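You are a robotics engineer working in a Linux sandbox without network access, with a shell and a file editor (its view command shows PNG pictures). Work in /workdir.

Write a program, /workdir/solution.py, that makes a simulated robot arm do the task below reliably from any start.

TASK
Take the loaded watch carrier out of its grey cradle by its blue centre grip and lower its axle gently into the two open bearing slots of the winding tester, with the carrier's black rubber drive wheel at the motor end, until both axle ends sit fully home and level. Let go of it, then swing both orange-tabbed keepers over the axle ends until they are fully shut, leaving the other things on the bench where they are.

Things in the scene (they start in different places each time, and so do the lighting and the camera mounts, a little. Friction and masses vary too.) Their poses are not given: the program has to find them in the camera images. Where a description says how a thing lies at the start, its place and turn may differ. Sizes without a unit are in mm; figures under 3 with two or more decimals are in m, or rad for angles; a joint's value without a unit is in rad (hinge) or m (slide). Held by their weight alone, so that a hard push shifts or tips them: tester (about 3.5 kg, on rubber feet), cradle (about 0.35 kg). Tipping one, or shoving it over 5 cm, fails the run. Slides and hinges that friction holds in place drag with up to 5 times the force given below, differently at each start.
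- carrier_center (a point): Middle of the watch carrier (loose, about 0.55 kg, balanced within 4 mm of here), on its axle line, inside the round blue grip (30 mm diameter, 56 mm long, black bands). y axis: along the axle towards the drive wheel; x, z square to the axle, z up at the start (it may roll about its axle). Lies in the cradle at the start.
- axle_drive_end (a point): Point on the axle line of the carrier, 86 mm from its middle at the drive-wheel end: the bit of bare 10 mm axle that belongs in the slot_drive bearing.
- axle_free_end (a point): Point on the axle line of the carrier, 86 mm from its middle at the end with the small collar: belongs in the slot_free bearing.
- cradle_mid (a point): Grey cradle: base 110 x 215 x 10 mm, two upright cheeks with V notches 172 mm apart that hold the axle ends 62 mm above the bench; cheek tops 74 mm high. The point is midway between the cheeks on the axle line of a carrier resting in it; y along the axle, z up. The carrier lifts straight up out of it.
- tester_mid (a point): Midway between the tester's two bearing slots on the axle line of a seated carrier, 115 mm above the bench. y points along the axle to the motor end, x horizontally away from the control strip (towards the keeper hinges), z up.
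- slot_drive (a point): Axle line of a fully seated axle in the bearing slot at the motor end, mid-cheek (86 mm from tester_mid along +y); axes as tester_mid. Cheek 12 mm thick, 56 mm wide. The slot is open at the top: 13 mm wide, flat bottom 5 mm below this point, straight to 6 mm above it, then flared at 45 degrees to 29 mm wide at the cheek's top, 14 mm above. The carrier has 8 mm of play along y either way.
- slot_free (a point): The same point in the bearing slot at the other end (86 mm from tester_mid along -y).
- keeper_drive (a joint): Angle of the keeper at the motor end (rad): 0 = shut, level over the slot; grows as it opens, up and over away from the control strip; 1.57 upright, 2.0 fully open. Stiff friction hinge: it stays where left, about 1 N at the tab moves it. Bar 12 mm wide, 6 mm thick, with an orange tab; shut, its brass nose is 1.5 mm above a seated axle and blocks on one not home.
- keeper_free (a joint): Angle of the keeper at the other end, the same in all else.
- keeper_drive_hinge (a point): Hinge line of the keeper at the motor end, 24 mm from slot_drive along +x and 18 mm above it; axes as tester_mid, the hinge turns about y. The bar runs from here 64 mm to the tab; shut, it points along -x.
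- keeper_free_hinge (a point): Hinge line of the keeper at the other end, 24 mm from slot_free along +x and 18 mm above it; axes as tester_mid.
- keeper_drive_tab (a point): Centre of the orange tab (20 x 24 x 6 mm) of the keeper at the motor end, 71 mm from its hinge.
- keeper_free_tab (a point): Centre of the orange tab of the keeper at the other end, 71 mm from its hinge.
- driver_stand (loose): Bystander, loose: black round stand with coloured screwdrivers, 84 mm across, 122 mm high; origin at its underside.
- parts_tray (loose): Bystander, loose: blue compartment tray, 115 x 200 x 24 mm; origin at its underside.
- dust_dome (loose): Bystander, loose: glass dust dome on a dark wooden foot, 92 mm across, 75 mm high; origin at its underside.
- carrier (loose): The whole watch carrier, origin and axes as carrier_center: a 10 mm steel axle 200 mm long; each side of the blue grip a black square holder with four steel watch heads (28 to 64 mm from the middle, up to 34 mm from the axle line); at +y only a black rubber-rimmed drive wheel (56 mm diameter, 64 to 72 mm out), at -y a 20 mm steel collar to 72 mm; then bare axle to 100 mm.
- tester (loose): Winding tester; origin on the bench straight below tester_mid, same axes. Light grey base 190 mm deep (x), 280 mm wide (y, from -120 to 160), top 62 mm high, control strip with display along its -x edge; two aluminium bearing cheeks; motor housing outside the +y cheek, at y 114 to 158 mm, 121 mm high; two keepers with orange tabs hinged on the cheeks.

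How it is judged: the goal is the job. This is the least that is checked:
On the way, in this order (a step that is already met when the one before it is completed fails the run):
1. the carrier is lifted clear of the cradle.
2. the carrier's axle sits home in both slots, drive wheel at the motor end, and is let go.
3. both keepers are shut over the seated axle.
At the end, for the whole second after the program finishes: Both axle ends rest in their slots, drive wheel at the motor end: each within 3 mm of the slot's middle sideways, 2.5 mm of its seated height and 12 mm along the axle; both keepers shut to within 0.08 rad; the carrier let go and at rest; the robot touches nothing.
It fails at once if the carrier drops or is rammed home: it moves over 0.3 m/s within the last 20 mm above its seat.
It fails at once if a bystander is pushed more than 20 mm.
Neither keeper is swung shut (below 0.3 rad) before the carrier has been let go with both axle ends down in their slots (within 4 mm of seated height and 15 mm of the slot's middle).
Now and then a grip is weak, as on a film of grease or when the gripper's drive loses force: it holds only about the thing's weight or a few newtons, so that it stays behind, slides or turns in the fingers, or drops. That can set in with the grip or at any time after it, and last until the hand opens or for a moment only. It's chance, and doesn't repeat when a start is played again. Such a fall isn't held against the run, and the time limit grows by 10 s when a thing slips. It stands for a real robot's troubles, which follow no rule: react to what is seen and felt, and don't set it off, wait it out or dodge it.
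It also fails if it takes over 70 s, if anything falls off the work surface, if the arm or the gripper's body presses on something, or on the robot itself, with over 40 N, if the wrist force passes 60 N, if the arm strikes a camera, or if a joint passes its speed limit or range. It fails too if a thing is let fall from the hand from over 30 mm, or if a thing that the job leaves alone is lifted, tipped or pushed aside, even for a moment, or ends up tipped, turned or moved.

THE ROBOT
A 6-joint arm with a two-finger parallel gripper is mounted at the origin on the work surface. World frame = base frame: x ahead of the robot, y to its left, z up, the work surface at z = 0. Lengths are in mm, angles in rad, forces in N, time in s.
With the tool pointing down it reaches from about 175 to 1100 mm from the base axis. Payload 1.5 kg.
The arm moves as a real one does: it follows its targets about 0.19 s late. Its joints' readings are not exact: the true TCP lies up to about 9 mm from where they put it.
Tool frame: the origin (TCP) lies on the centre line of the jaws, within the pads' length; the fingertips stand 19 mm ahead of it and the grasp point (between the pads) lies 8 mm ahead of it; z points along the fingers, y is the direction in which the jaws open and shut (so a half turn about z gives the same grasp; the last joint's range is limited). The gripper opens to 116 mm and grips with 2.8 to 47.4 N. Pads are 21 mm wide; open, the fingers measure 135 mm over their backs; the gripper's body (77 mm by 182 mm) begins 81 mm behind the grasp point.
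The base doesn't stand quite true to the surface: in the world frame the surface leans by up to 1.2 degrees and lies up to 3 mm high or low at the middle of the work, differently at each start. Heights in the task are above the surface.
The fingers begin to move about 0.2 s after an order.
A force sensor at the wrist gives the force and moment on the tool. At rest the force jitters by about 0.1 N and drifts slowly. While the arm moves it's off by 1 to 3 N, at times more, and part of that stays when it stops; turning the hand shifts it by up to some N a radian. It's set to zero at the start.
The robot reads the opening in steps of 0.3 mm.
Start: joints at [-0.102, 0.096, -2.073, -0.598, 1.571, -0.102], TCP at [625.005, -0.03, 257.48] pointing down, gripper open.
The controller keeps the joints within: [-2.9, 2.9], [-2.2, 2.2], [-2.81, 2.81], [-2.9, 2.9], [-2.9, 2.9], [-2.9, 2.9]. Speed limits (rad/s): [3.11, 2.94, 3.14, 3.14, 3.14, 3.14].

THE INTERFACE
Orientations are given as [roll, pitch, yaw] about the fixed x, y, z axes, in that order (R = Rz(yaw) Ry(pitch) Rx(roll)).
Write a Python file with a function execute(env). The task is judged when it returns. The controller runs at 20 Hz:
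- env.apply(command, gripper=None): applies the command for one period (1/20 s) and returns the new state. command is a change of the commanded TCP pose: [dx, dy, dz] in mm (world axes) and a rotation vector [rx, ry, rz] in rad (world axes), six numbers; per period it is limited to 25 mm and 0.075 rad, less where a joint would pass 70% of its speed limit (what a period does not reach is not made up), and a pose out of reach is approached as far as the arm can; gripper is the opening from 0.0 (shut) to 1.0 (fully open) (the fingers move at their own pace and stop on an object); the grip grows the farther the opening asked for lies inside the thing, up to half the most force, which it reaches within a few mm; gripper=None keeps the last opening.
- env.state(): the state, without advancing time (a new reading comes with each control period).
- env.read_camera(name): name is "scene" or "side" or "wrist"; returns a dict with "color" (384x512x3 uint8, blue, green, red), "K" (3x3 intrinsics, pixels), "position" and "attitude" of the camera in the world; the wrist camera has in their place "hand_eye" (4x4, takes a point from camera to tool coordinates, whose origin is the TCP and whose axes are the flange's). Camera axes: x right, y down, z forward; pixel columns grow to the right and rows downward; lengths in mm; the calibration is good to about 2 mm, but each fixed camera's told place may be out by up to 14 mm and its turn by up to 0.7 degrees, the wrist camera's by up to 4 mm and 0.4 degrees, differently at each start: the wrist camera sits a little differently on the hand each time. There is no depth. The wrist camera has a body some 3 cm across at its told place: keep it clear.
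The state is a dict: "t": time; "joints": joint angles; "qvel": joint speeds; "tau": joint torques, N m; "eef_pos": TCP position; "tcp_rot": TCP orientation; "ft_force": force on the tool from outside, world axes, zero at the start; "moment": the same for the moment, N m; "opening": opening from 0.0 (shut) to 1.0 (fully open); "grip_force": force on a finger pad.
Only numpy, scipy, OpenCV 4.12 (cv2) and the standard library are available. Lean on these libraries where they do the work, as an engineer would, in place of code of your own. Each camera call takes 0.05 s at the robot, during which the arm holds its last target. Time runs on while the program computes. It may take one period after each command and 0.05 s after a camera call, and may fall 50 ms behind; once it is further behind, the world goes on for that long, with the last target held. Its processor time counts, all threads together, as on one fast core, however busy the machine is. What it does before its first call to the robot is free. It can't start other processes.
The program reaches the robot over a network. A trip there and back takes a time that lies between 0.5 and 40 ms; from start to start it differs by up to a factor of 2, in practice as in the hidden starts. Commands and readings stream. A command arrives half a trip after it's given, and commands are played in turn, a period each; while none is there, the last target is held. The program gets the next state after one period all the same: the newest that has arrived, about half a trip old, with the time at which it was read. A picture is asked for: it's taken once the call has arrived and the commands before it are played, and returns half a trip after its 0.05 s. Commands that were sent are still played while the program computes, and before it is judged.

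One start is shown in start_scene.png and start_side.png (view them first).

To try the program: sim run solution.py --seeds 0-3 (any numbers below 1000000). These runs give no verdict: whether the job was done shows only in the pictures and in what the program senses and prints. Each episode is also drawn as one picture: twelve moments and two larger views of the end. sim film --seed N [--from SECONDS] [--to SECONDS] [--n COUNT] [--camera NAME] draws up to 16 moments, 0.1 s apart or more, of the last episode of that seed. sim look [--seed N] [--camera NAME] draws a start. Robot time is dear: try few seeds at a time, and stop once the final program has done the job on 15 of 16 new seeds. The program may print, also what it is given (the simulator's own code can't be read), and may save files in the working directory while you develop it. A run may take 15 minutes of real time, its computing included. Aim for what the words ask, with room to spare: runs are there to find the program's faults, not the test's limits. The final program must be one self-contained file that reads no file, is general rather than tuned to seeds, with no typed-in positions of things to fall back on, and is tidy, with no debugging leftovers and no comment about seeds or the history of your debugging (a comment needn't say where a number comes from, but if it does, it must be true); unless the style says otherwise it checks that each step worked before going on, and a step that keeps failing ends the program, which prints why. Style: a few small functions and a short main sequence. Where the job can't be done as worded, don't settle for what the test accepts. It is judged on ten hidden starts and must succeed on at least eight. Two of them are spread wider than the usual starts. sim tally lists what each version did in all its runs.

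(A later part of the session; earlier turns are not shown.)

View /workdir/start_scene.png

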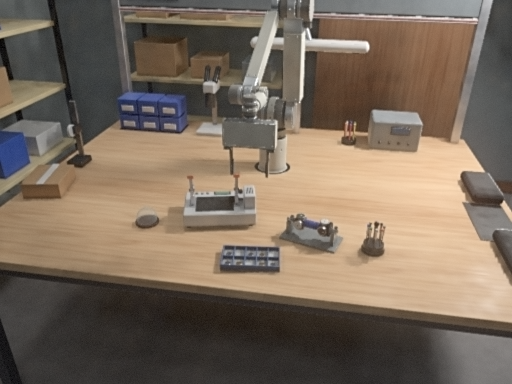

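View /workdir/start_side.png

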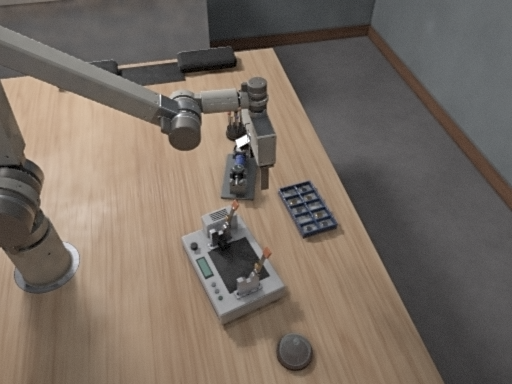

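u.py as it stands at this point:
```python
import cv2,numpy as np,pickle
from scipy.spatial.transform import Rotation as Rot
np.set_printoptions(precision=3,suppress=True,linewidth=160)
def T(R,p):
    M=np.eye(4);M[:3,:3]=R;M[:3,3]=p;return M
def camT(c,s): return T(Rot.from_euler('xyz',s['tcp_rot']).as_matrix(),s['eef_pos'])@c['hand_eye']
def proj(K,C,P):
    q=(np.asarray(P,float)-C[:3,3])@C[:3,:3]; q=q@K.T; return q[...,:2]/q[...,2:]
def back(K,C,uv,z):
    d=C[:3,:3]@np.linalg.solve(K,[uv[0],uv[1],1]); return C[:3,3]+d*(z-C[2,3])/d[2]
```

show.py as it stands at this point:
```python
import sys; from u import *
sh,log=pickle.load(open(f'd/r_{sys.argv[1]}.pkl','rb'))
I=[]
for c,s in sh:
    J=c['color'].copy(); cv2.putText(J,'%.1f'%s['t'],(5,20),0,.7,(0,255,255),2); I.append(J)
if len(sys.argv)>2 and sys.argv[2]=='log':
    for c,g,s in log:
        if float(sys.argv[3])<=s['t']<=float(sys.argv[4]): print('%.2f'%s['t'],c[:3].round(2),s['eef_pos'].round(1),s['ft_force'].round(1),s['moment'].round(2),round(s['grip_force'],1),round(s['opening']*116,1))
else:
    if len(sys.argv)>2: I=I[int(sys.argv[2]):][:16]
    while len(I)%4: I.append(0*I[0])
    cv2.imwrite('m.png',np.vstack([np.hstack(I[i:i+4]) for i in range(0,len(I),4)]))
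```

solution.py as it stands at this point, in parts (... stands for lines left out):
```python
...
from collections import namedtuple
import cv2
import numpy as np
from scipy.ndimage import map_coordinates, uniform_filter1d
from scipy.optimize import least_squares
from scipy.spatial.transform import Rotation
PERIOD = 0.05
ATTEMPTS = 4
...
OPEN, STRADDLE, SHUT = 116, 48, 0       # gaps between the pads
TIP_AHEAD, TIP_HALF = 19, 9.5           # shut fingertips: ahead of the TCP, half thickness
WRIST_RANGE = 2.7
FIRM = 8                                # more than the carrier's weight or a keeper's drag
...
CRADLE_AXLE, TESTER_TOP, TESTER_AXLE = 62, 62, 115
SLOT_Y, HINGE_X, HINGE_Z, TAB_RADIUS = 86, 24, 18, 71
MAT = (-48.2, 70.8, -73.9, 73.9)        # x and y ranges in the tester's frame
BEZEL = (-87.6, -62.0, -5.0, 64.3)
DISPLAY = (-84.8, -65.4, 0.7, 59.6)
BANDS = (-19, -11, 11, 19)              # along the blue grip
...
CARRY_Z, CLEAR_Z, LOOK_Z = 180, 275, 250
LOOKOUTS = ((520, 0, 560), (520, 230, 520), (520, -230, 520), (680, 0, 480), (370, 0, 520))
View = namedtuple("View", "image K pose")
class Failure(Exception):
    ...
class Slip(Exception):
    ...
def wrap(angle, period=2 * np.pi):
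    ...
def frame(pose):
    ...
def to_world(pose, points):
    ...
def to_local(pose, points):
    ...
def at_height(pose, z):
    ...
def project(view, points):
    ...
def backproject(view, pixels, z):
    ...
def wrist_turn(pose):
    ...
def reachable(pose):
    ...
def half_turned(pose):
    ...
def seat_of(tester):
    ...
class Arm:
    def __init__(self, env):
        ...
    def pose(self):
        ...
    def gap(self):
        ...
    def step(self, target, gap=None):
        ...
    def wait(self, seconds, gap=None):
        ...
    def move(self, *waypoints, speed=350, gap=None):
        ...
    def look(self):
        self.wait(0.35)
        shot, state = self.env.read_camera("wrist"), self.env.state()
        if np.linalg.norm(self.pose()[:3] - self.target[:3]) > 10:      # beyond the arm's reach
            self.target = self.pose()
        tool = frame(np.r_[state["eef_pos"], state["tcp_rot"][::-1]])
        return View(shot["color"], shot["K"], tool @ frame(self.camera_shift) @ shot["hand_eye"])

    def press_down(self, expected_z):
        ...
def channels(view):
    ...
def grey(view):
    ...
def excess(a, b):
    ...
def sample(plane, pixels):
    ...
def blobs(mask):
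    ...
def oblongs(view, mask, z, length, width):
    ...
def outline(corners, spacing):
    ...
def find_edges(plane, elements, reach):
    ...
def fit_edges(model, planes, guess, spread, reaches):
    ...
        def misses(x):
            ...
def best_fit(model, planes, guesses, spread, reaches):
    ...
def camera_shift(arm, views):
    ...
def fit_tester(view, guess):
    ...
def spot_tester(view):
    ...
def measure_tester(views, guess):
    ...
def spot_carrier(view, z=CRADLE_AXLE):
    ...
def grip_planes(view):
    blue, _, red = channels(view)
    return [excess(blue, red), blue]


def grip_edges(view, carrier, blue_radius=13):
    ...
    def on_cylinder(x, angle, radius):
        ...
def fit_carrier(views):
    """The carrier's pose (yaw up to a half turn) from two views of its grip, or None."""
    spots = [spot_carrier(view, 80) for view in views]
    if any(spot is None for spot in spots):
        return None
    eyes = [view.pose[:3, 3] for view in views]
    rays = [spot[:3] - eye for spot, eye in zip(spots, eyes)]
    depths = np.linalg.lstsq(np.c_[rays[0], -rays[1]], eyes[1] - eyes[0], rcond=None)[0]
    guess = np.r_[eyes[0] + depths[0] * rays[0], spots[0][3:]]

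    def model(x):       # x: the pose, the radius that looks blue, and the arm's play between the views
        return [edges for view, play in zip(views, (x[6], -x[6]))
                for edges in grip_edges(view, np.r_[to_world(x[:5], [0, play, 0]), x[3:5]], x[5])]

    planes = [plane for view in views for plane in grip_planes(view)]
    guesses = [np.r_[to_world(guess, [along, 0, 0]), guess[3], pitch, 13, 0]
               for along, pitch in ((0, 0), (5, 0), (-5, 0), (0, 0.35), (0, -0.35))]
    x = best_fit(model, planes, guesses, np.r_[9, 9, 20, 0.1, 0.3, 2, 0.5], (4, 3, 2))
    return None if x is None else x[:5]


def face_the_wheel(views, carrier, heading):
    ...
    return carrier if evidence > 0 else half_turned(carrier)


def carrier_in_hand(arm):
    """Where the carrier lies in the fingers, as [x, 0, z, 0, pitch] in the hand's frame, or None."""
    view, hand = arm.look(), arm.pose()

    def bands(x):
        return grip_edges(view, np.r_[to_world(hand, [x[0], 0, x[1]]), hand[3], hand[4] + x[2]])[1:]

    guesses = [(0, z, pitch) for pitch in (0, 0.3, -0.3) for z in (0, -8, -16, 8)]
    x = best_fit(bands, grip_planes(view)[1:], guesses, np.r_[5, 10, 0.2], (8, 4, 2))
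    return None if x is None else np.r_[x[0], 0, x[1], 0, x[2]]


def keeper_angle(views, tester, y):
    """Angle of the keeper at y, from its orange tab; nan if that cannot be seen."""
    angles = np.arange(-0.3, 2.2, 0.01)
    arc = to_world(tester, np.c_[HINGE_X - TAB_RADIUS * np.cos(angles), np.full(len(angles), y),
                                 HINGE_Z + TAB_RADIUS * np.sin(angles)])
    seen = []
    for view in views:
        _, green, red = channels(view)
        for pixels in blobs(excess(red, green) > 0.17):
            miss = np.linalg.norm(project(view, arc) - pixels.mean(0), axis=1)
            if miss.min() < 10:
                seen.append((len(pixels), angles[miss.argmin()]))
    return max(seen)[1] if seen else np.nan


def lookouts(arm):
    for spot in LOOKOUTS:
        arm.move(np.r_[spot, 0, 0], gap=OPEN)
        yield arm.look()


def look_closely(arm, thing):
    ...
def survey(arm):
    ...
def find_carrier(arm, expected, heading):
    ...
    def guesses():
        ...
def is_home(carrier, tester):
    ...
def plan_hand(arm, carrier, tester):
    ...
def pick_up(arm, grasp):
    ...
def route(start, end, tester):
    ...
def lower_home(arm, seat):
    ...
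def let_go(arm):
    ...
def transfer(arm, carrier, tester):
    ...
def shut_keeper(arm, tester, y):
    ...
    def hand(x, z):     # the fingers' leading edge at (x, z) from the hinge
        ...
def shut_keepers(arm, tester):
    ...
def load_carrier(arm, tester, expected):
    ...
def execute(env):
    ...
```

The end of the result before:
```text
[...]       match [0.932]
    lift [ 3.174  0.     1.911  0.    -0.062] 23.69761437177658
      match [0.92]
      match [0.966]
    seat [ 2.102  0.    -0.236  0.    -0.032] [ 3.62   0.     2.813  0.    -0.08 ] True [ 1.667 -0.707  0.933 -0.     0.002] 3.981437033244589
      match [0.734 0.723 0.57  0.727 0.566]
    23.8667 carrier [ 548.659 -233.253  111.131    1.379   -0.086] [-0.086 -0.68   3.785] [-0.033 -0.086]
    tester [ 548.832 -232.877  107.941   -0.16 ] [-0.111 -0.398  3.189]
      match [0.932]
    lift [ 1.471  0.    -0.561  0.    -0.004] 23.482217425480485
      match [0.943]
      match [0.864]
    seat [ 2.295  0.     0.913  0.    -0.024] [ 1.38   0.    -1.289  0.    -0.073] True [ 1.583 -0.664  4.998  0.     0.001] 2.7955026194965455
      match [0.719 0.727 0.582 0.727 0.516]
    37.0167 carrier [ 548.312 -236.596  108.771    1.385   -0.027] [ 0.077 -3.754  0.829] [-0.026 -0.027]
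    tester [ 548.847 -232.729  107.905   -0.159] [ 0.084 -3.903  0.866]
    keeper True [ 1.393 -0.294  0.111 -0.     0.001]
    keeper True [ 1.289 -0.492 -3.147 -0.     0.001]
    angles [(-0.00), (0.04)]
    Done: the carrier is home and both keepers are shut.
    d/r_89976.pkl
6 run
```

```bash
cd /workdir; cat > t2.py <<'E'
import sys; from u import *; import solution as S
class A:
    def __init__(s,st,v=None): s.st=st;s.v=v
    def pose(s): return np.r_[s.st['eef_pos'],s.st['tcp_rot'][2],s.st['tcp_rot'][1]]
    def look(s): return s.v
def load(k):
    sh,log=pickle.load(open(f'd/r_{k}.pkl','rb'))
    V=[S.View(c['color'],c['K'],camT(c,s)) for c,s in sh]
    d=S.camera_shift(A(sh[1][1]),V[:2])
    return [S.View(c['color'],c['K'],camT(dict(hand_eye=S.frame(d)@c['hand_eye']),s)) for c,s in sh],[s for c,s in sh]
def crop(v,c,pts,img=None):
    J=cv2.resize(v.image if img is None else img,None,fx=5,fy=5,interpolation=cv2.INTER_CUBIC)
    for p in pts: cv2.circle(J,tuple(((p+.5)*5-.5).round().astype(int)),1,(0,0,255),-1)
    u0=(S.project(v,c[:3])*5).astype(int); J=np.pad(J,((400,400),(400,400),(0,0))); return J[u0[1]+100:u0[1]+700,u0[0]+230:u0[0]+570]
if __name__=='__main__':
  rows=[]
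  for k,i in (('89669',4),('89976',9),('89976',14)):
    V,_=load(k);c=S.fit_carrier(V[i:i+2]);row=[]
    for v in V[i:i+2]:
        row.append(crop(v,c,np.concatenate(S.grip_edges(v,c))[:,0]))
        P=S.grip_planes(v);row+=[crop(v,c,[],cv2.cvtColor((p*f+o).clip(0,255).astype('u1'),cv2.COLOR_GRAY2BGR)) for p,f,o in zip(P,(300,300),(70,0))]
    rows.append(np.hstack(row))
  cv2.imwrite('m0.png',np.vstack(rows))
E
python3 t2.py; python3 show.py 42854 8
```

View /workdir/m0.png

View /workdir/m.png

```text
  match [0.691 0.48  0.508 0.703 0.523]
  match [0.734 0.723 0.57  0.727 0.566]
  match [0.719 0.727 0.582 0.727 0.516]
```

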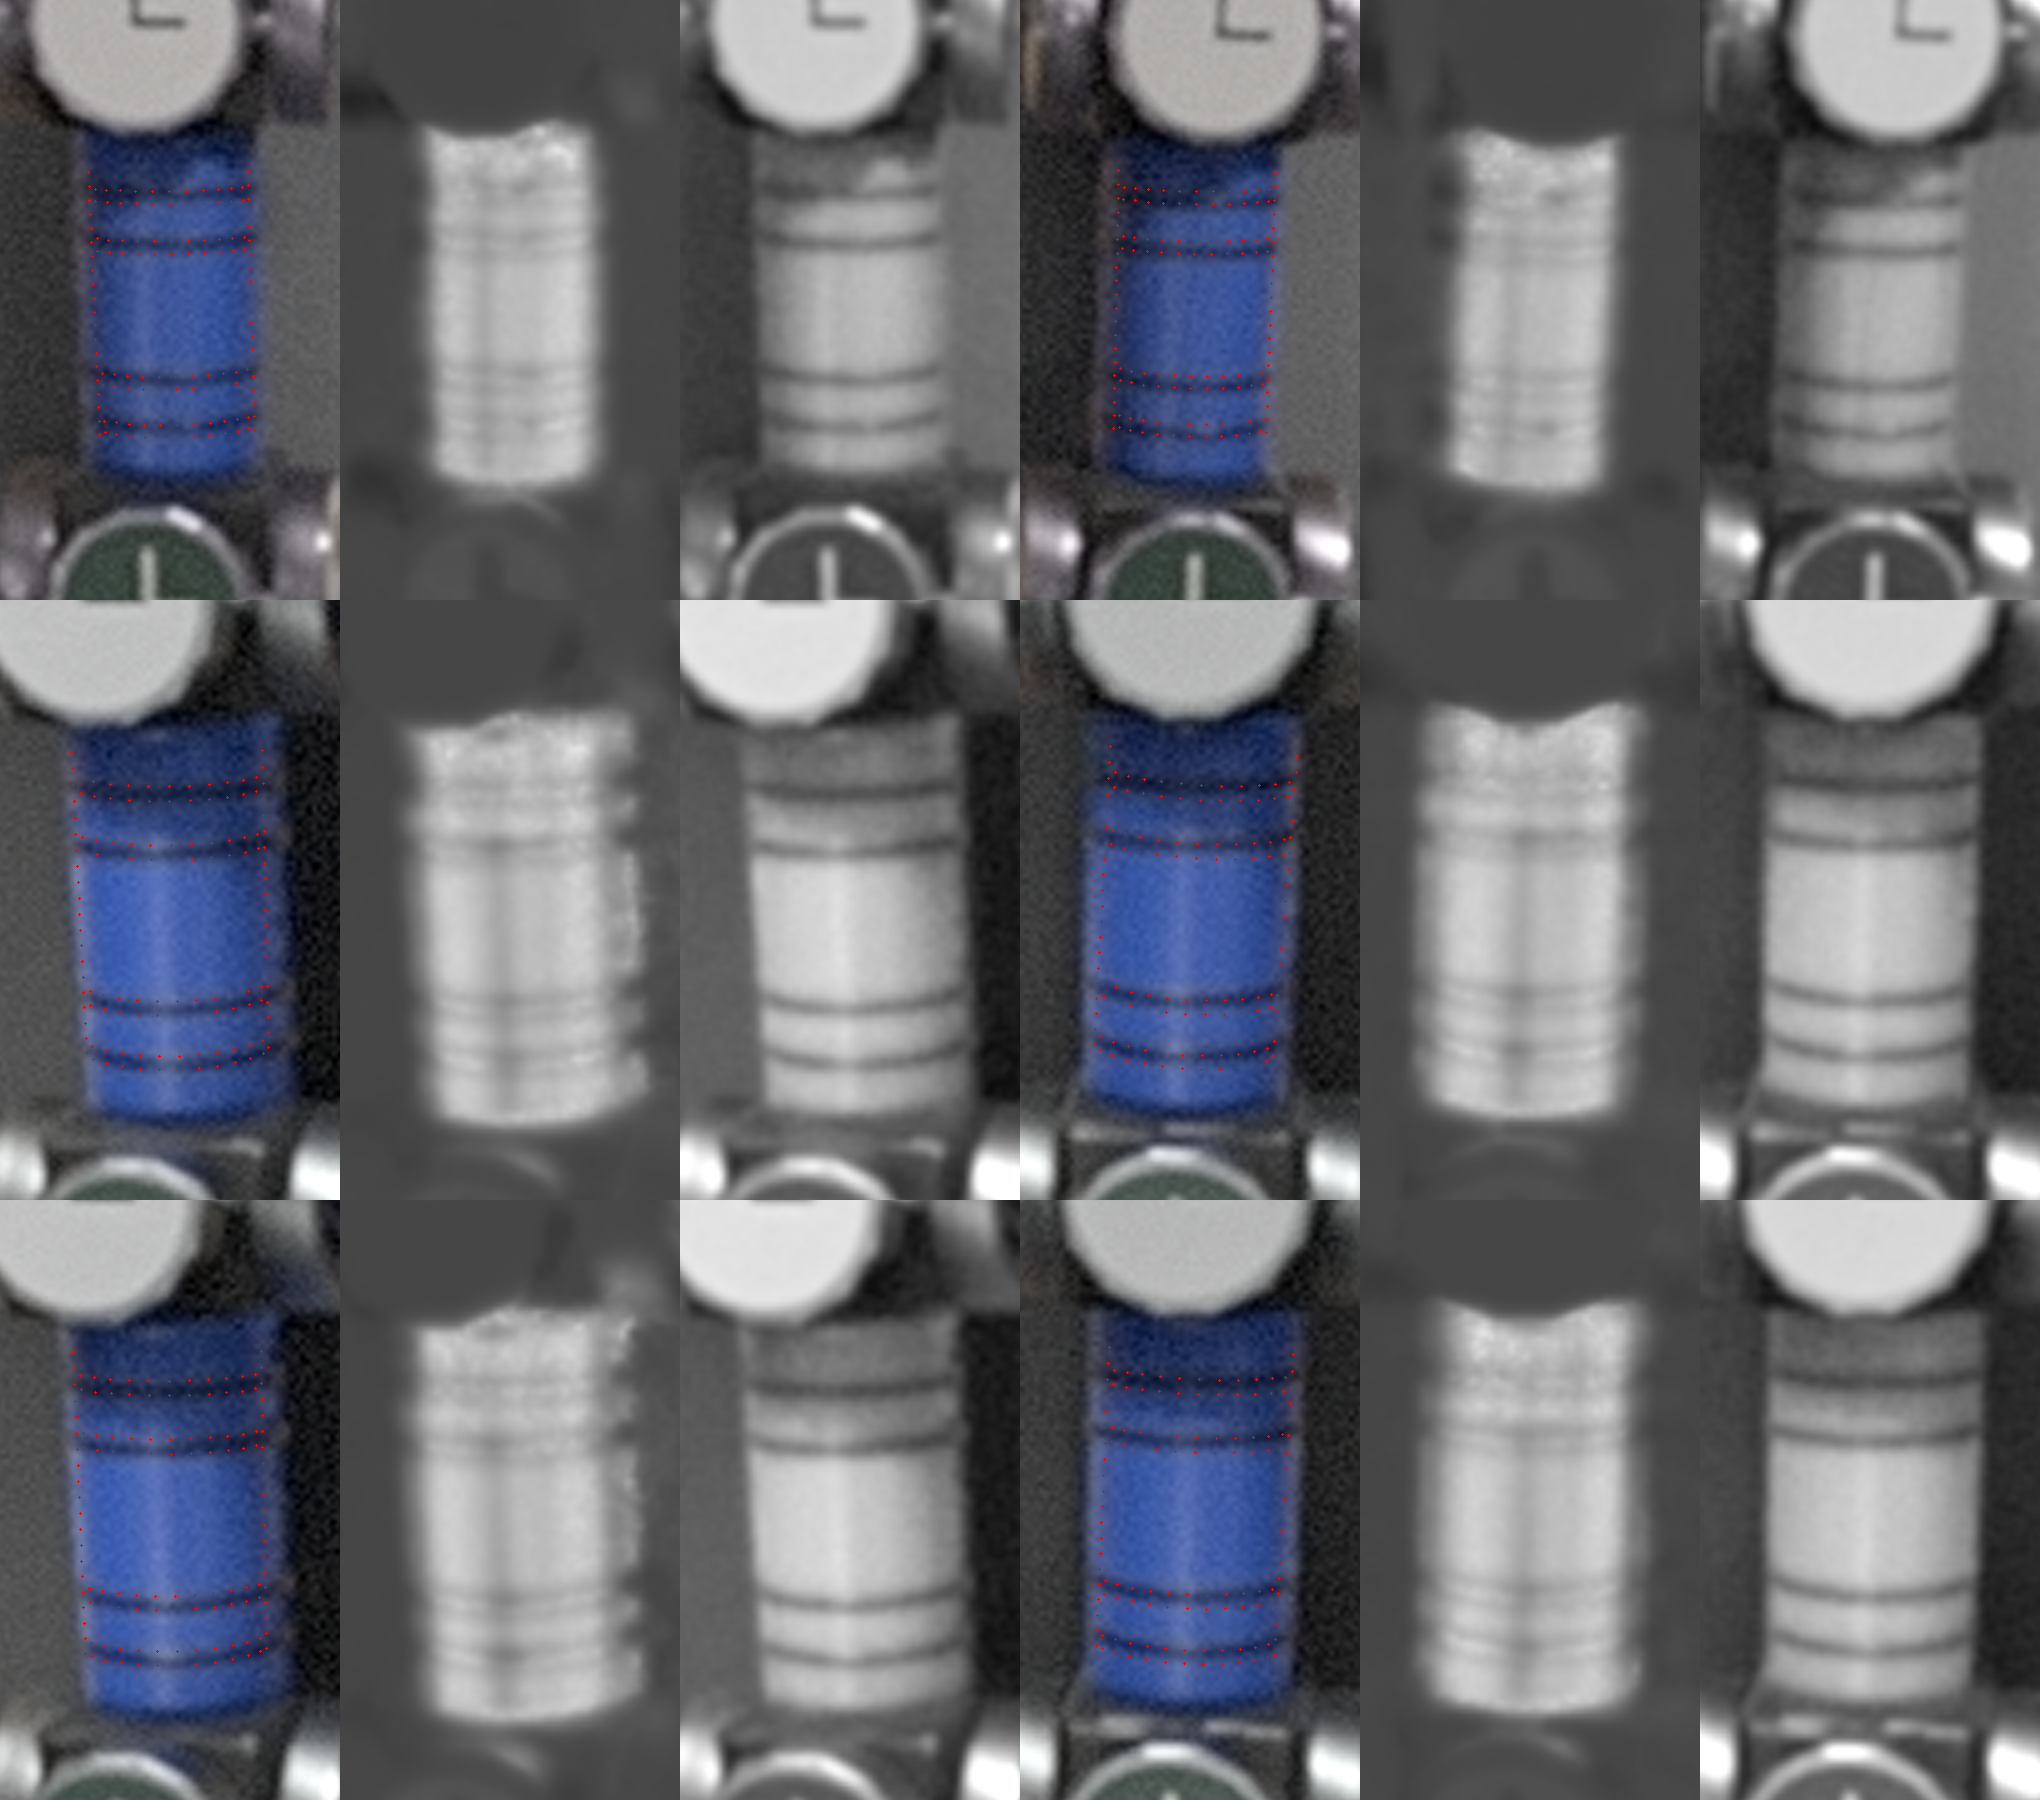

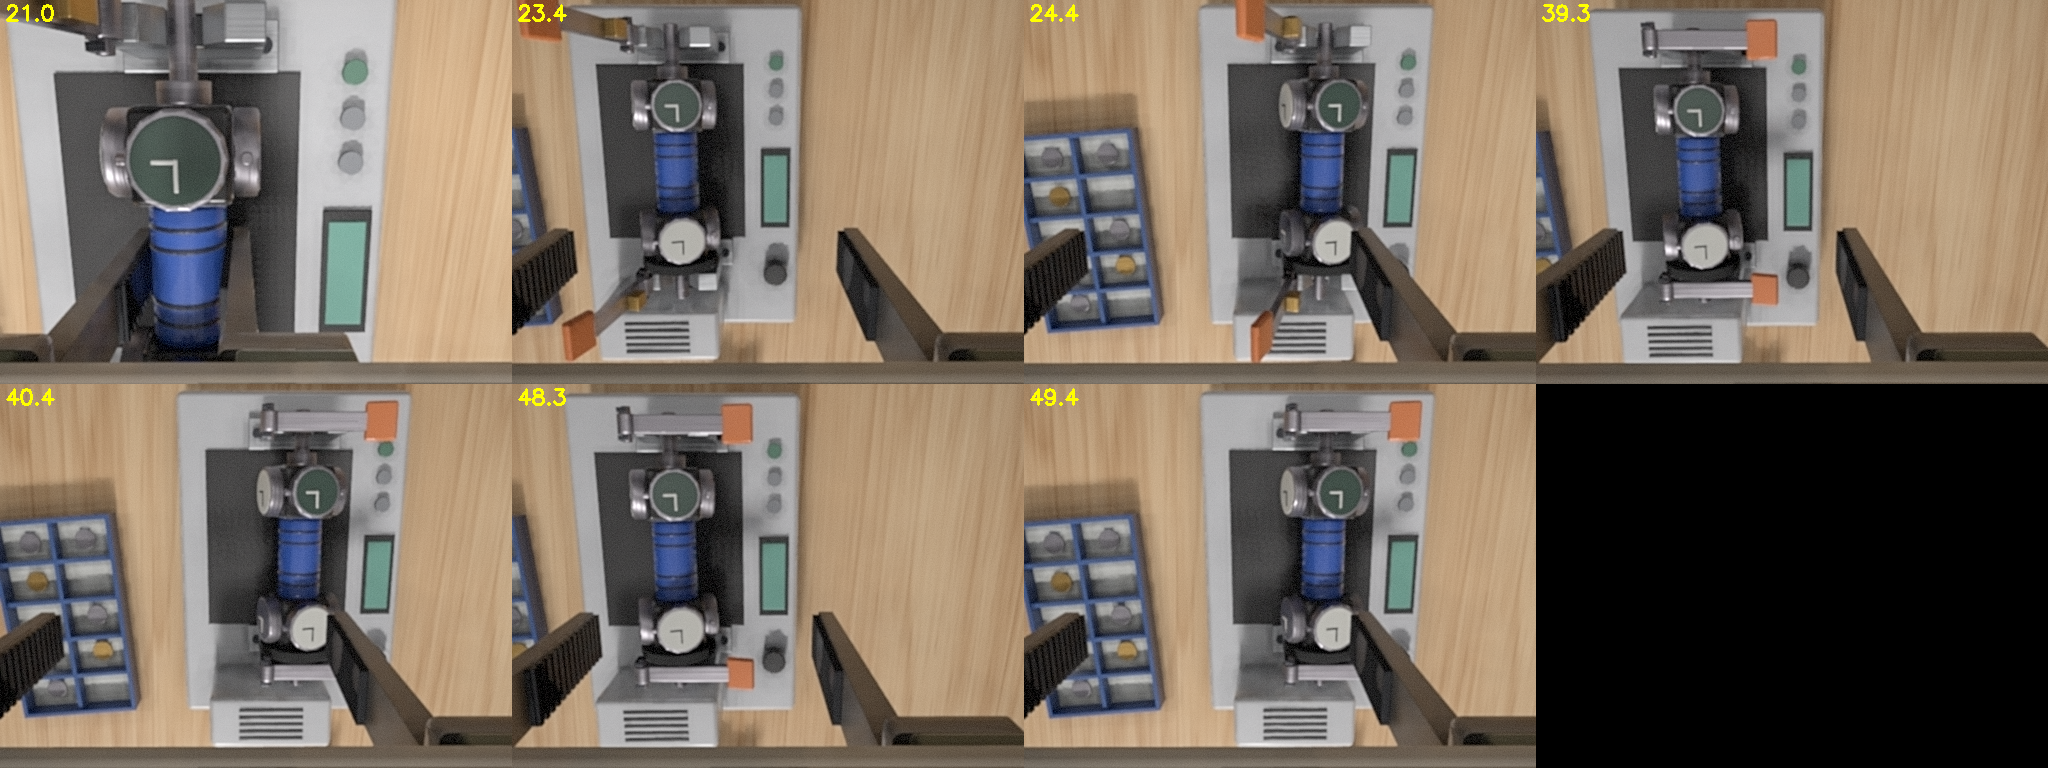

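```bash
cd /workdir; cat > t3.py <<'E'
from t2 import *
import builtins,sys
keys='89765 93899 21272 42854 89449 89669 73289 89976'.split()
D=[load(k) for k in keys]
M=[]
S.print=lambda *a:M.append(a[1].max())
def ev(name):
    R=[];H=[];C=[];M.clear()
    for V,st in D:
        t=S.measure_tester(V[9:11],S.measure_tester(V[2:4],S.spot_tester(V[1])))
        c=S.fit_carrier(V[9:11]); c=S.face_the_wheel(V[9:11],c,t[3]+1.57)
        R.append(np.r_[S.to_local(t,c[:3]),S.wrap(c[3:]-S.seat_of(t)[3:])*57.3])
        c=S.fit_carrier(V[4:6]);C.append(c[4]*57.3)
        H.append([S.carrier_in_hand(A(st[i],V[i]))[[0,2,4]]*[1,1,57.3] for i in(6,7,8)])
    R=np.array(R);H=np.array(H);m=np.reshape(M,(-1,5))
    print(name,'seated mean',R.mean(0),'sd',R.std(0),'cradle pitch',np.array(C));print('   hand mean',H.mean((0,1)),'sd',H.std((0,1)),'lift-hover',(H[:,0]-H[:,1]).std(0),'match min',m.min(0),'mean',m.mean(0))
if __name__=='__main__':
  ev('base')
  def gp(f):
    def g(view):
        b,_,r=S.channels(view);return f(b,r)
    S.grip_planes=g
  gp(lambda b,r:[b-r,b]);ev('diff')
  gp(lambda b,r:[b-r,np.log(b+.05)*.4]);ev('diff,log')
  gp(lambda b,r:[(b-r)/(b+r+.5),np.log(b+.05)*.4]);ev('soft,log')
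  gp(lambda b,r:[b-r,b-cv2.morphologyEx(b,cv2.MORPH_CLOSE,np.ones((7,7)))]);ev('diff,blackhat')
  gp(lambda b,r:[b-r,b/(.05+cv2.morphologyEx(b,cv2.MORPH_CLOSE,np.ones((7,7))))*.5]);ev('diff,blackratio')
E
python3 t3.py
```

```text
base seated mean [ 0.489  0.934 -0.154 -0.419 -1.366] sd [0.595 1.233 1.431 0.632 1.492] cradle pitch [-2.267  0.366 -1.919 -0.32   0.986  0.482 -0.123 -0.985]
   hand mean [ 0.042 -1.428 -0.456] sd [0.927 1.886 1.001] lift-hover [0.259 0.388 0.331] match min [0.734 0.703 0.841 0.875 0.875] mean [0.896 0.907 0.906 0.919 0.926]
diff seated mean [ 0.475  0.876 -0.297 -0.268 -1.048] sd [0.765 1.392 1.046 0.308 0.743] cradle pitch [-2.327 -0.013 -2.262  0.534  0.534  0.217 -0.278 -0.709]
   hand mean [ 0.042 -1.428 -0.456] sd [0.927 1.886 1.001] lift-hover [0.259 0.388 0.331] match min [0.77  0.672 0.841 0.875 0.875] mean [0.903 0.907 0.906 0.919 0.926]
diff,log seated mean [ 0.554  1.043  0.269 -0.399 -1.356] sd [0.7   1.223 1.87  0.499 1.405] cradle pitch [-2.168  0.154 -2.245  0.743  0.393  1.088 -0.306 -0.934]
   hand mean [-0.035 -1.588 -0.372] sd [0.951 1.946 0.946] lift-hover [0.336 0.518 0.492] match min [0.77  0.715 0.841 0.852 0.795] mean [0.919 0.924 0.879 0.885 0.878]
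soft,log seated mean [ 0.512  1.093  0.469 -0.492 -1.531] sd [0.617 1.145 1.981 0.718 1.762] cradle pitch [-2.061  0.388 -2.081  0.54   0.482  2.422 -0.172 -1.061]
   hand mean [-0.035 -1.588 -0.372] sd [0.951 1.946 0.946] lift-hover [0.336 0.518 0.492] match min [0.707 0.738 0.841 0.852 0.795] mean [0.896 0.931 0.879 0.885 0.878]
diff,blackhat seated mean [ 0.562  1.138  1.034 -0.342 -1.238] sd [0.777 1.114 1.707 0.452 0.994] cradle pitch [-1.106  0.294 -1.685  0.867  1.156  1.146 -0.019 -0.707]
   hand mean [-0.044 -1.545 -0.216] sd [0.873 1.875 0.864] lift-hover [0.261 0.422 0.473] match min [0.766 0.691 0.795 0.807 0.83 ] mean [0.905 0.92  0.878 0.885 0.889]
diff,blackratio seated mean [ 0.625  1.14   0.926 -0.408 -1.276] sd [0.679 1.169 1.711 0.479 0.872] cradle pitch [-1.065  0.245 -1.665  0.695  1.044  1.004  0.057 -0.75 ]
   hand mean [-0.062 -1.563 -0.183] sd [0.884 1.883 0.881] lift-hover [0.266 0.426 0.432] match min [0.773 0.688 0.784 0.83  0.83 ] mean [0.903 0.922 0.879 0.892 0.895]
```

```bash
cd /workdir; python3 - <<'E'
s=open('solution.py').read()
def rep(a,b):
    global s
    assert s.count(a)==1,a
    s=s.replace(a,b)
def between(a,b,new):
    global s
    i=s.index(a);j=s.index(b,i);s=s[:i]+new+s[j:]
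rep('return [excess(blue, red), blue]','return [blue - red, blue]')
rep('zip(views, (x[6], -x[6]))','zip(views, (x[6:], -x[6:]))')
rep('[0, play, 0]','[*play, 0]')
rep('pitch, 13, 0]','pitch, 13, 0, 0]')
rep('2, 0.5], (4, 3, 2))','2, 0.5, 0.5], (4, 3, 2))')
rep('''        shot, state = self.env.read_camera("wrist"), self.env.state()
''','''        shot, self.state = self.env.read_camera("wrist"), self.env.state()
''')
rep('np.r_[state["eef_pos"], state["tcp_rot"][::-1]]','np.r_[self.state["eef_pos"], self.state["tcp_rot"][::-1]]')
between('    def bands(x)','def keeper_angle','''    def bands(x):
        return grip_edges(view, np.r_[to_world(hand, x[:3]), hand[3], hand[4] + x[3]])[1:]

    guesses = [(0, 0, z, pitch) for pitch in (0, 0.3, -0.3) for z in (0, -8, -16, 8)]
    x = best_fit(bands, grip_planes(view)[1:], guesses, np.r_[5, 1, 10, 0.2], (8, 4, 2))
    return None if x is None else np.r_[x[0], 0, x[2], 0, x[3]]


''')
between('    seen = []','def lookouts','''    cost = np.zeros(len(angles))
    for view in views:
        _, green, red = channels(view)
        for pixels in blobs(excess(red, green) > 0.17):
            miss = np.linalg.norm(project(view, arc) - pixels.mean(0), axis=1)
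            cost -= len(pixels) * np.maximum(0, 1 - (miss / 7) ** 2)
    return angles[cost.argmin()] if cost.any() else np.nan


''')
open('solution.py','w').write(s)
E
cat > t4.py <<'E'
from t3 import *
ev('new')
for (V,st),k in zip(D,keys):
    t=S.measure_tester(V[2:4],S.spot_tester(V[1]));t=S.measure_tester(V[-2:],t)
    i=len(V)-2 if k!='42854' else 11
    print(k,np.array([[S.keeper_angle(v,t,y) for y in(86,-86)] for v in (V[i:i+2],V[i:i+1],V[i+1:i+2])]).ravel(), np.array([abs(s['qvel']).max() for s in st])*1000)
E
python3 t4.py; python3 show.py 21272 log 15 18.5
```

```text
new seated mean [ 0.471  0.843 -0.524 -0.052 -1.09 ] sd [0.765 1.438 0.706 0.171 0.817] cradle pitch [-2.114  0.55  -1.757  0.135  0.492 -0.336 -0.275 -0.701]
   hand mean [ 1.007  0.098 -1.647] sd [0.997 1.512 1.468] lift-hover [0.844 1.323 0.965] match min [0.871 0.898 0.852 0.864 0.886] mean [0.94  0.949 0.905 0.919 0.935]
89765 [0.04 0.05 0.05 0.05 0.04 0.04] [ 2.056 10.972 11.761 10.545 16.802  9.946  1.165  9.237  0.843  5.997  9.426  8.033  6.975]
93899 [0.02 0.02 0.02 0.   0.01 0.03] [ 1.19  12.747 21.611 11.368 17.412 13.463  1.666 10.935  1.388  2.89  13.506  6.757 13.013]
21272 [ 0.04  0.05 -0.02  0.04  0.05  0.05] [ 1.411 11.165 16.516 11.208  9.421  9.356  2.847  9.805  0.872  3.78  11.377  8.243  7.003]
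42854 [-0.03  0.08 -0.03  0.01   nan  0.14] [ 1.35   9.76  16.378 12.832 11.724  9.849  2.605 11.424  2.241  2.559 16.84   8.825 14.434  7.449 13.458]
89449 [0.05 0.04 0.18 0.03 0.03 0.05] [ 0.999 13.559 14.045  7.567 12.002 10.429  1.768  8.558  1.197  3.798 10.092  7.25   7.884]
89669 [ 0.02  0.04 -0.09  0.03  0.04  0.04] [ 1.372  9.188 25.194  8.257 14.008 11.489  2.113 10.352  1.225  4.953 11.84   7.655 13.916]
73289 [0.02 0.03 0.13 0.02 0.01 0.03] [ 1.669  8.857 16.476 11.278 11.504  8.998  3.328 12.163  1.615  3.827 13.504  9.078  8.425]
89976 [ 0.03  0.05 -0.01  0.04  0.04  0.07] [ 2.108  9.917 24.35  14.98   3.279 15.33   1.946  9.645  1.144  2.77  14.372  4.713  5.691  2.201  4.309 13.205  5.292 14.047]
15.03 [ 2.67 10.67  0.  ] [381.7  86.3 178.8] [-1.3  1.5 -5.8] [0.01 0.   0.02] 23.7 29.4
15.07 [ 2.67 10.67  0.  ] [384.4  96.8 178.9] [-0.3  1.9 -5.8] [-0.01  0.01  0.02] 23.7 29.4
15.12 [3.47 9.34 0.  ] [387.1 107.3 179. ] [-0.6  2.8 -5. ] [-0.01 -0.    0.04] 23.7 29.4
15.18 [4.61 7.44 0.  ] [389.8 117.8 179. ] [-1.3  3.3 -6. ] [0.   0.02 0.02] 23.7 29.4
15.22 [5.75 5.53 0.  ] [392.7 128.1 179.1] [-0.   3.2 -5.7] [0.04 0.04 0.04] 23.7 29.4
15.28 [6.9  3.62 0.  ] [395.8 137.8 179.1] [-1.9  3.3 -6. ] [0.08 0.06 0.02] 23.7 29.4
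15.32 [8.04 1.72 0.  ] [399.5 146.5 179.2] [-1.6  3.8 -5.1] [0.11 0.07 0.03] 23.7 29.4
15.38 [ 9.18 -0.19  0.  ] [404.1 153.8 179.2] [-1.6  4.4 -5.2] [0.11 0.09 0.04] 23.7 29.4
15.43 [10.33 -2.09  0.  ] [409.6 159.5 179.3] [-0.9  3.7 -5.8] [0.13 0.11 0.03] 23.7 29.4
15.47 [10.67 -2.67  0.  ] [416.2 163.5 179.4] [-2.   3.1 -5. ] [0.14 0.09 0.02] 23.7 29.4
15.53 [10.67 -2.67  0.  ] [424.  165.7 179.5] [-1.1  0.6 -6.6] [-0.12  0.02  0.03] 23.7 29.4
15.57 [10.67 -2.67  0.  ] [432.3 167.3 179.6] [-1.4  3.2 -5.5] [0.06 0.05 0.03] 23.7 29.4
15.62 [10.67 -2.67  0.  ] [441.5 167.7 179.7] [-1.   3.  -5.5] [0.14 0.08 0.02] 23.7 29.4
15.68 [10.67 -2.67  0.  ] [451.3 166.7 179.7] [-0.1  3.8 -6.2] [0.08 0.05 0.04] 23.7 29.4
15.72 [ 9.33 -2.33  0.  ] [461.6 165.  179.8] [ 0.1  3.2 -5.5] [0.03 0.02 0.04] 23.7 29.4
15.78 [ 7.81 -1.95  0.  ] [472.1 162.8 179.9] [-0.3  2.9 -5.5] [0.01 0.01 0.02] 23.7 29.4
15.82 [ 6.28 -1.57  0.  ] [482.5 160.4 180. ] [-0.3  2.8 -5.3] [-0.03 -0.03  0.03] 23.7 29.4
15.88 [ 4.76 -1.19  0.  ] [492.5 158.  180. ] [-0.1  2.7 -5.5] [-0.01 -0.05  0.02] 23.7 29.4
15.93 [ 3.23 -0.81  0.  ] [501.7 155.8 180.2] [ 1.2  3.5 -5.3] [-0.02 -0.09  0.04] 23.7 29.4
15.97 [ 1.71 -0.43  0.  ] [509.8 153.9 180.3] [ 1.1  2.  -6. ] [-0.02 -0.09  0.03] 23.7 29.4
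16.02 [ 0.18 -0.05  0.  ] [516.9 152.2 180.5] [ 0.7  2.2 -5.8] [-0.03 -0.1   0.03] 23.7 29.4
16.07 [0. 0. 0.] [522.7 151.  180.6] [ 0.3  2.5 -6.1] [-0.02 -0.09  0.05] 23.7 29.4
16.12 [0. 0. 0.] [527.2 150.1 180.8] [ 0.2  2.3 -6.1] [-0.04 -0.11  0.04] 23.7 29.4
16.18 [0. 0. 0.] [530.2 149.5 180.9] [ 0.2  2.3 -6. ] [-0.01 -0.09  0.04] 23.7 29.4
16.23 [0. 0. 0.] [531.8 149.2 180.8] [ 0.2  2.  -5.9] [-0.01 -0.03  0.03] 23.7 29.4
16.27 [0. 0. 0.] [532.5 149.  180.7] [-0.1  2.  -6.2] [-0.01 -0.01  0.04] 23.7 29.4
16.32 [0. 0. 0.] [532.9 148.9 180.6] [-0.1  2.4 -6.1] [-0.01  0.    0.04] 23.7 29.4
16.38 [0. 0. 0.] [533.2 148.9 180.6] [-0.3  2.3 -6.3] [-0.01  0.03  0.01] 23.7 29.4
16.50 [ 0.05  0.21 -0.28] [534.  148.8 180.7] [-0.   2.4 -6.2] [-0.    0.02  0.05] 23.7 29.4
16.55 [ 0.05  0.21 -0.78] [534.3 148.8 180.8] [-0.1  2.3 -6.1] [-0.01  0.02  0.03] 23.7 29.4
16.60 [ 0.05  0.21 -1.28] [534.5 148.8 180.8] [-0.5  2.5 -5.9] [-0.02  0.03  0.03] 23.7 29.4
16.65 [ 0.05  0.21 -1.78] [534.8 148.9 180.6] [-0.4  2.5 -5.9] [-0.01  0.03  0.03] 23.7 29.4
16.70 [ 0.05  0.21 -2.28] [535.  148.9 180.3] [-0.6  2.5 -5.8] [-0.01  0.02  0.03] 23.7 29.4
16.75 [ 0.05  0.21 -2.78] [535.4 149.  179.6] [-0.8  2.1 -5.7] [0.01 0.03 0.02] 23.7 29.4
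16.80 [ 0.05  0.21 -3.28] [535.9 149.  178.6] [-1.   2.2 -6.1] [-0.01  0.04  0.03] 23.7 29.4
16.85 [ 0.   0.  -3.5] [536.5 149.1 177.3] [-0.5  2.2 -5.8] [0.   0.03 0.02] 23.7 29.4
16.90 [ 0.   0.  -3.5] [537.3 149.3 175.5] [-0.9  2.  -4.5] [-0.02  0.03  0.01] 23.7 29.4
16.95 [ 0.   0.  -3.5] [538.2 149.4 173.5] [-0.3  2.1 -5.6] [-0.01  0.03  0.02] 23.7 29.4
17.00 [ 0.   0.  -3.5] [539.2 149.6 171.2] [ 0.   2.1 -6.5] [-0.02  0.04  0.02] 23.7 29.4
17.05 [ 0.    0.   -3.15] [540.  149.7 168.5] [ 0.   2.8 -5.3] [ 0.01 -0.03  0.04] 23.7 29.4
17.10 [ 0.    0.   -2.65] [540.  149.7 165. ] [ 0.3  3.8 -5.7] [-0.   -0.03  0.04] 23.7 29.4
17.15 [ 0.    0.   -2.15] [539.2 149.6 160.9] [-1.1  2.6 -6.2] [-0.01  0.01  0.03] 23.7 29.4
17.20 [ 0.    0.   -1.65] [538.1 149.4 156.6] [-1.   2.5 -6.6] [-0.01  0.03  0.03] 23.7 29.4
17.25 [ 0.    0.   -1.15] [537.1 149.2 152.7] [-0.4  2.6 -6.5] [-0.01  0.06  0.03] 23.7 29.4
17.30 [ 0.    0.   -0.65] [536.3 149.1 149.5] [-0.5  2.5 -6.2] [-0.01  0.05  0.04] 23.7 29.4
17.35 [ 0.    0.   -0.15] [536.  149.1 147.1] [-0.8  3.3 -6.4] [-0.01  0.03  0.02] 23.7 29.4
17.40 [0. 0. 0.] [535.9 149.  145.4] [-0.6  2.6 -6.4] [-0.    0.03  0.04] 23.7 29.4
17.45 [0. 0. 0.] [535.9 149.  144.3] [-0.3  2.6 -7. ] [-0.01  0.02  0.02] 23.7 29.4
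17.50 [0. 0. 0.] [535.9 149.1 143.7] [-0.2  2.3 -6.8] [-0.    0.02  0.03] 23.7 29.4
17.55 [0. 0. 0.] [536.  149.  143.4] [-0.4  2.5 -6.4] [0.01 0.02 0.05] 23.7 29.4
17.60 [0. 0. 0.] [536.1 149.1 143.4] [-0.2  2.4 -6.1] [-0.01  0.02  0.03] 23.7 29.4
17.65 [0. 0. 0.] [536.1 149.1 143.4] [-0.2  2.3 -6.2] [-0.    0.02  0.03] 23.7 29.4
17.70 [0. 0. 0.] [536.1 149.2 143.4] [-0.2  2.3 -6.3] [0.01 0.02 0.03] 23.7 29.4
17.75 [ 0.  0. -1.] [536.  149.4 143.3] [-0.5  2.5 -6.5] [0.   0.03 0.04] 23.7 29.4
17.80 [ 0.  0. -1.] [535.9 149.7 143.3] [-0.6  2.3 -5.9] [0.   0.02 0.02] 23.7 29.4
17.85 [ 0.  0. -1.] [535.9 149.9 143.1] [-0.5  2.5 -5.8] [-0.02  0.02  0.03] 23.7 29.4
17.90 [ 0.  0. -1.] [535.8 150.1 142.7] [-0.7  2.4 -5.9] [0.   0.02 0.04] 23.7 29.4
17.95 [ 0.  0. -1.] [535.8 150.1 142. ] [-0.6  2.4 -5.9] [0.   0.02 0.03] 23.7 29.4
18.00 [ 0.  0. -1.] [535.7 150.2 141.1] [-0.4  2.4 -5.8] [-0.02  0.03  0.05] 23.7 29.4
18.05 [ 0.  0. -1.] [535.6 150.2 140. ] [-0.2  2.2 -5.6] [0.01 0.03 0.01] 23.7 29.4
18.10 [ 0.  0. -1.] [535.5 150.2 138.9] [-0.4  2.8 -6. ] [0.01 0.02 0.04] 23.7 29.4
18.15 [ 0.  0. -1.] [535.4 150.2 137.8] [-0.3  2.5 -6.2] [-0.01  0.02  0.02] 23.7 29.4
18.20 [ 0.    0.   -0.98] [535.4 150.1 136.8] [-0.2  2.5 -5.6] [-0.01  0.01  0.03] 23.7 29.4
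18.25 [ 0.    0.   -0.92] [535.4 150.1 135.8] [-0.2  2.9 -5.5] [-0.01  0.01  0.03] 23.7 29.4
18.30 [ 0.    0.   -0.85] [535.4 150.2 134.8] [-0.4  2.9 -5.6] [-0.01  0.03  0.04] 23.7 29.4
18.35 [ 0.   0.  -0.8] [535.4 150.2 133.8] [-0.1  2.6 -5.8] [0.01 0.02 0.04] 23.7 29.4
18.40 [ 0.    0.   -0.74] [535.5 150.1 132.9] [-0.5  2.6 -5.9] [-0.01  0.02  0.02] 23.7 29.4
18.45 [ 0.    0.   -0.69] [535.5 150.2 132. ] [-0.5  2.8 -5.8] [-0.01  0.02  0.02] 23.7 29.4
18.50 [ 0.    0.   -0.64] [535.4 150.1 131.1] [-0.4  3.1 -6.2] [-0.02  0.01  0.03] 23.7 29.4
```

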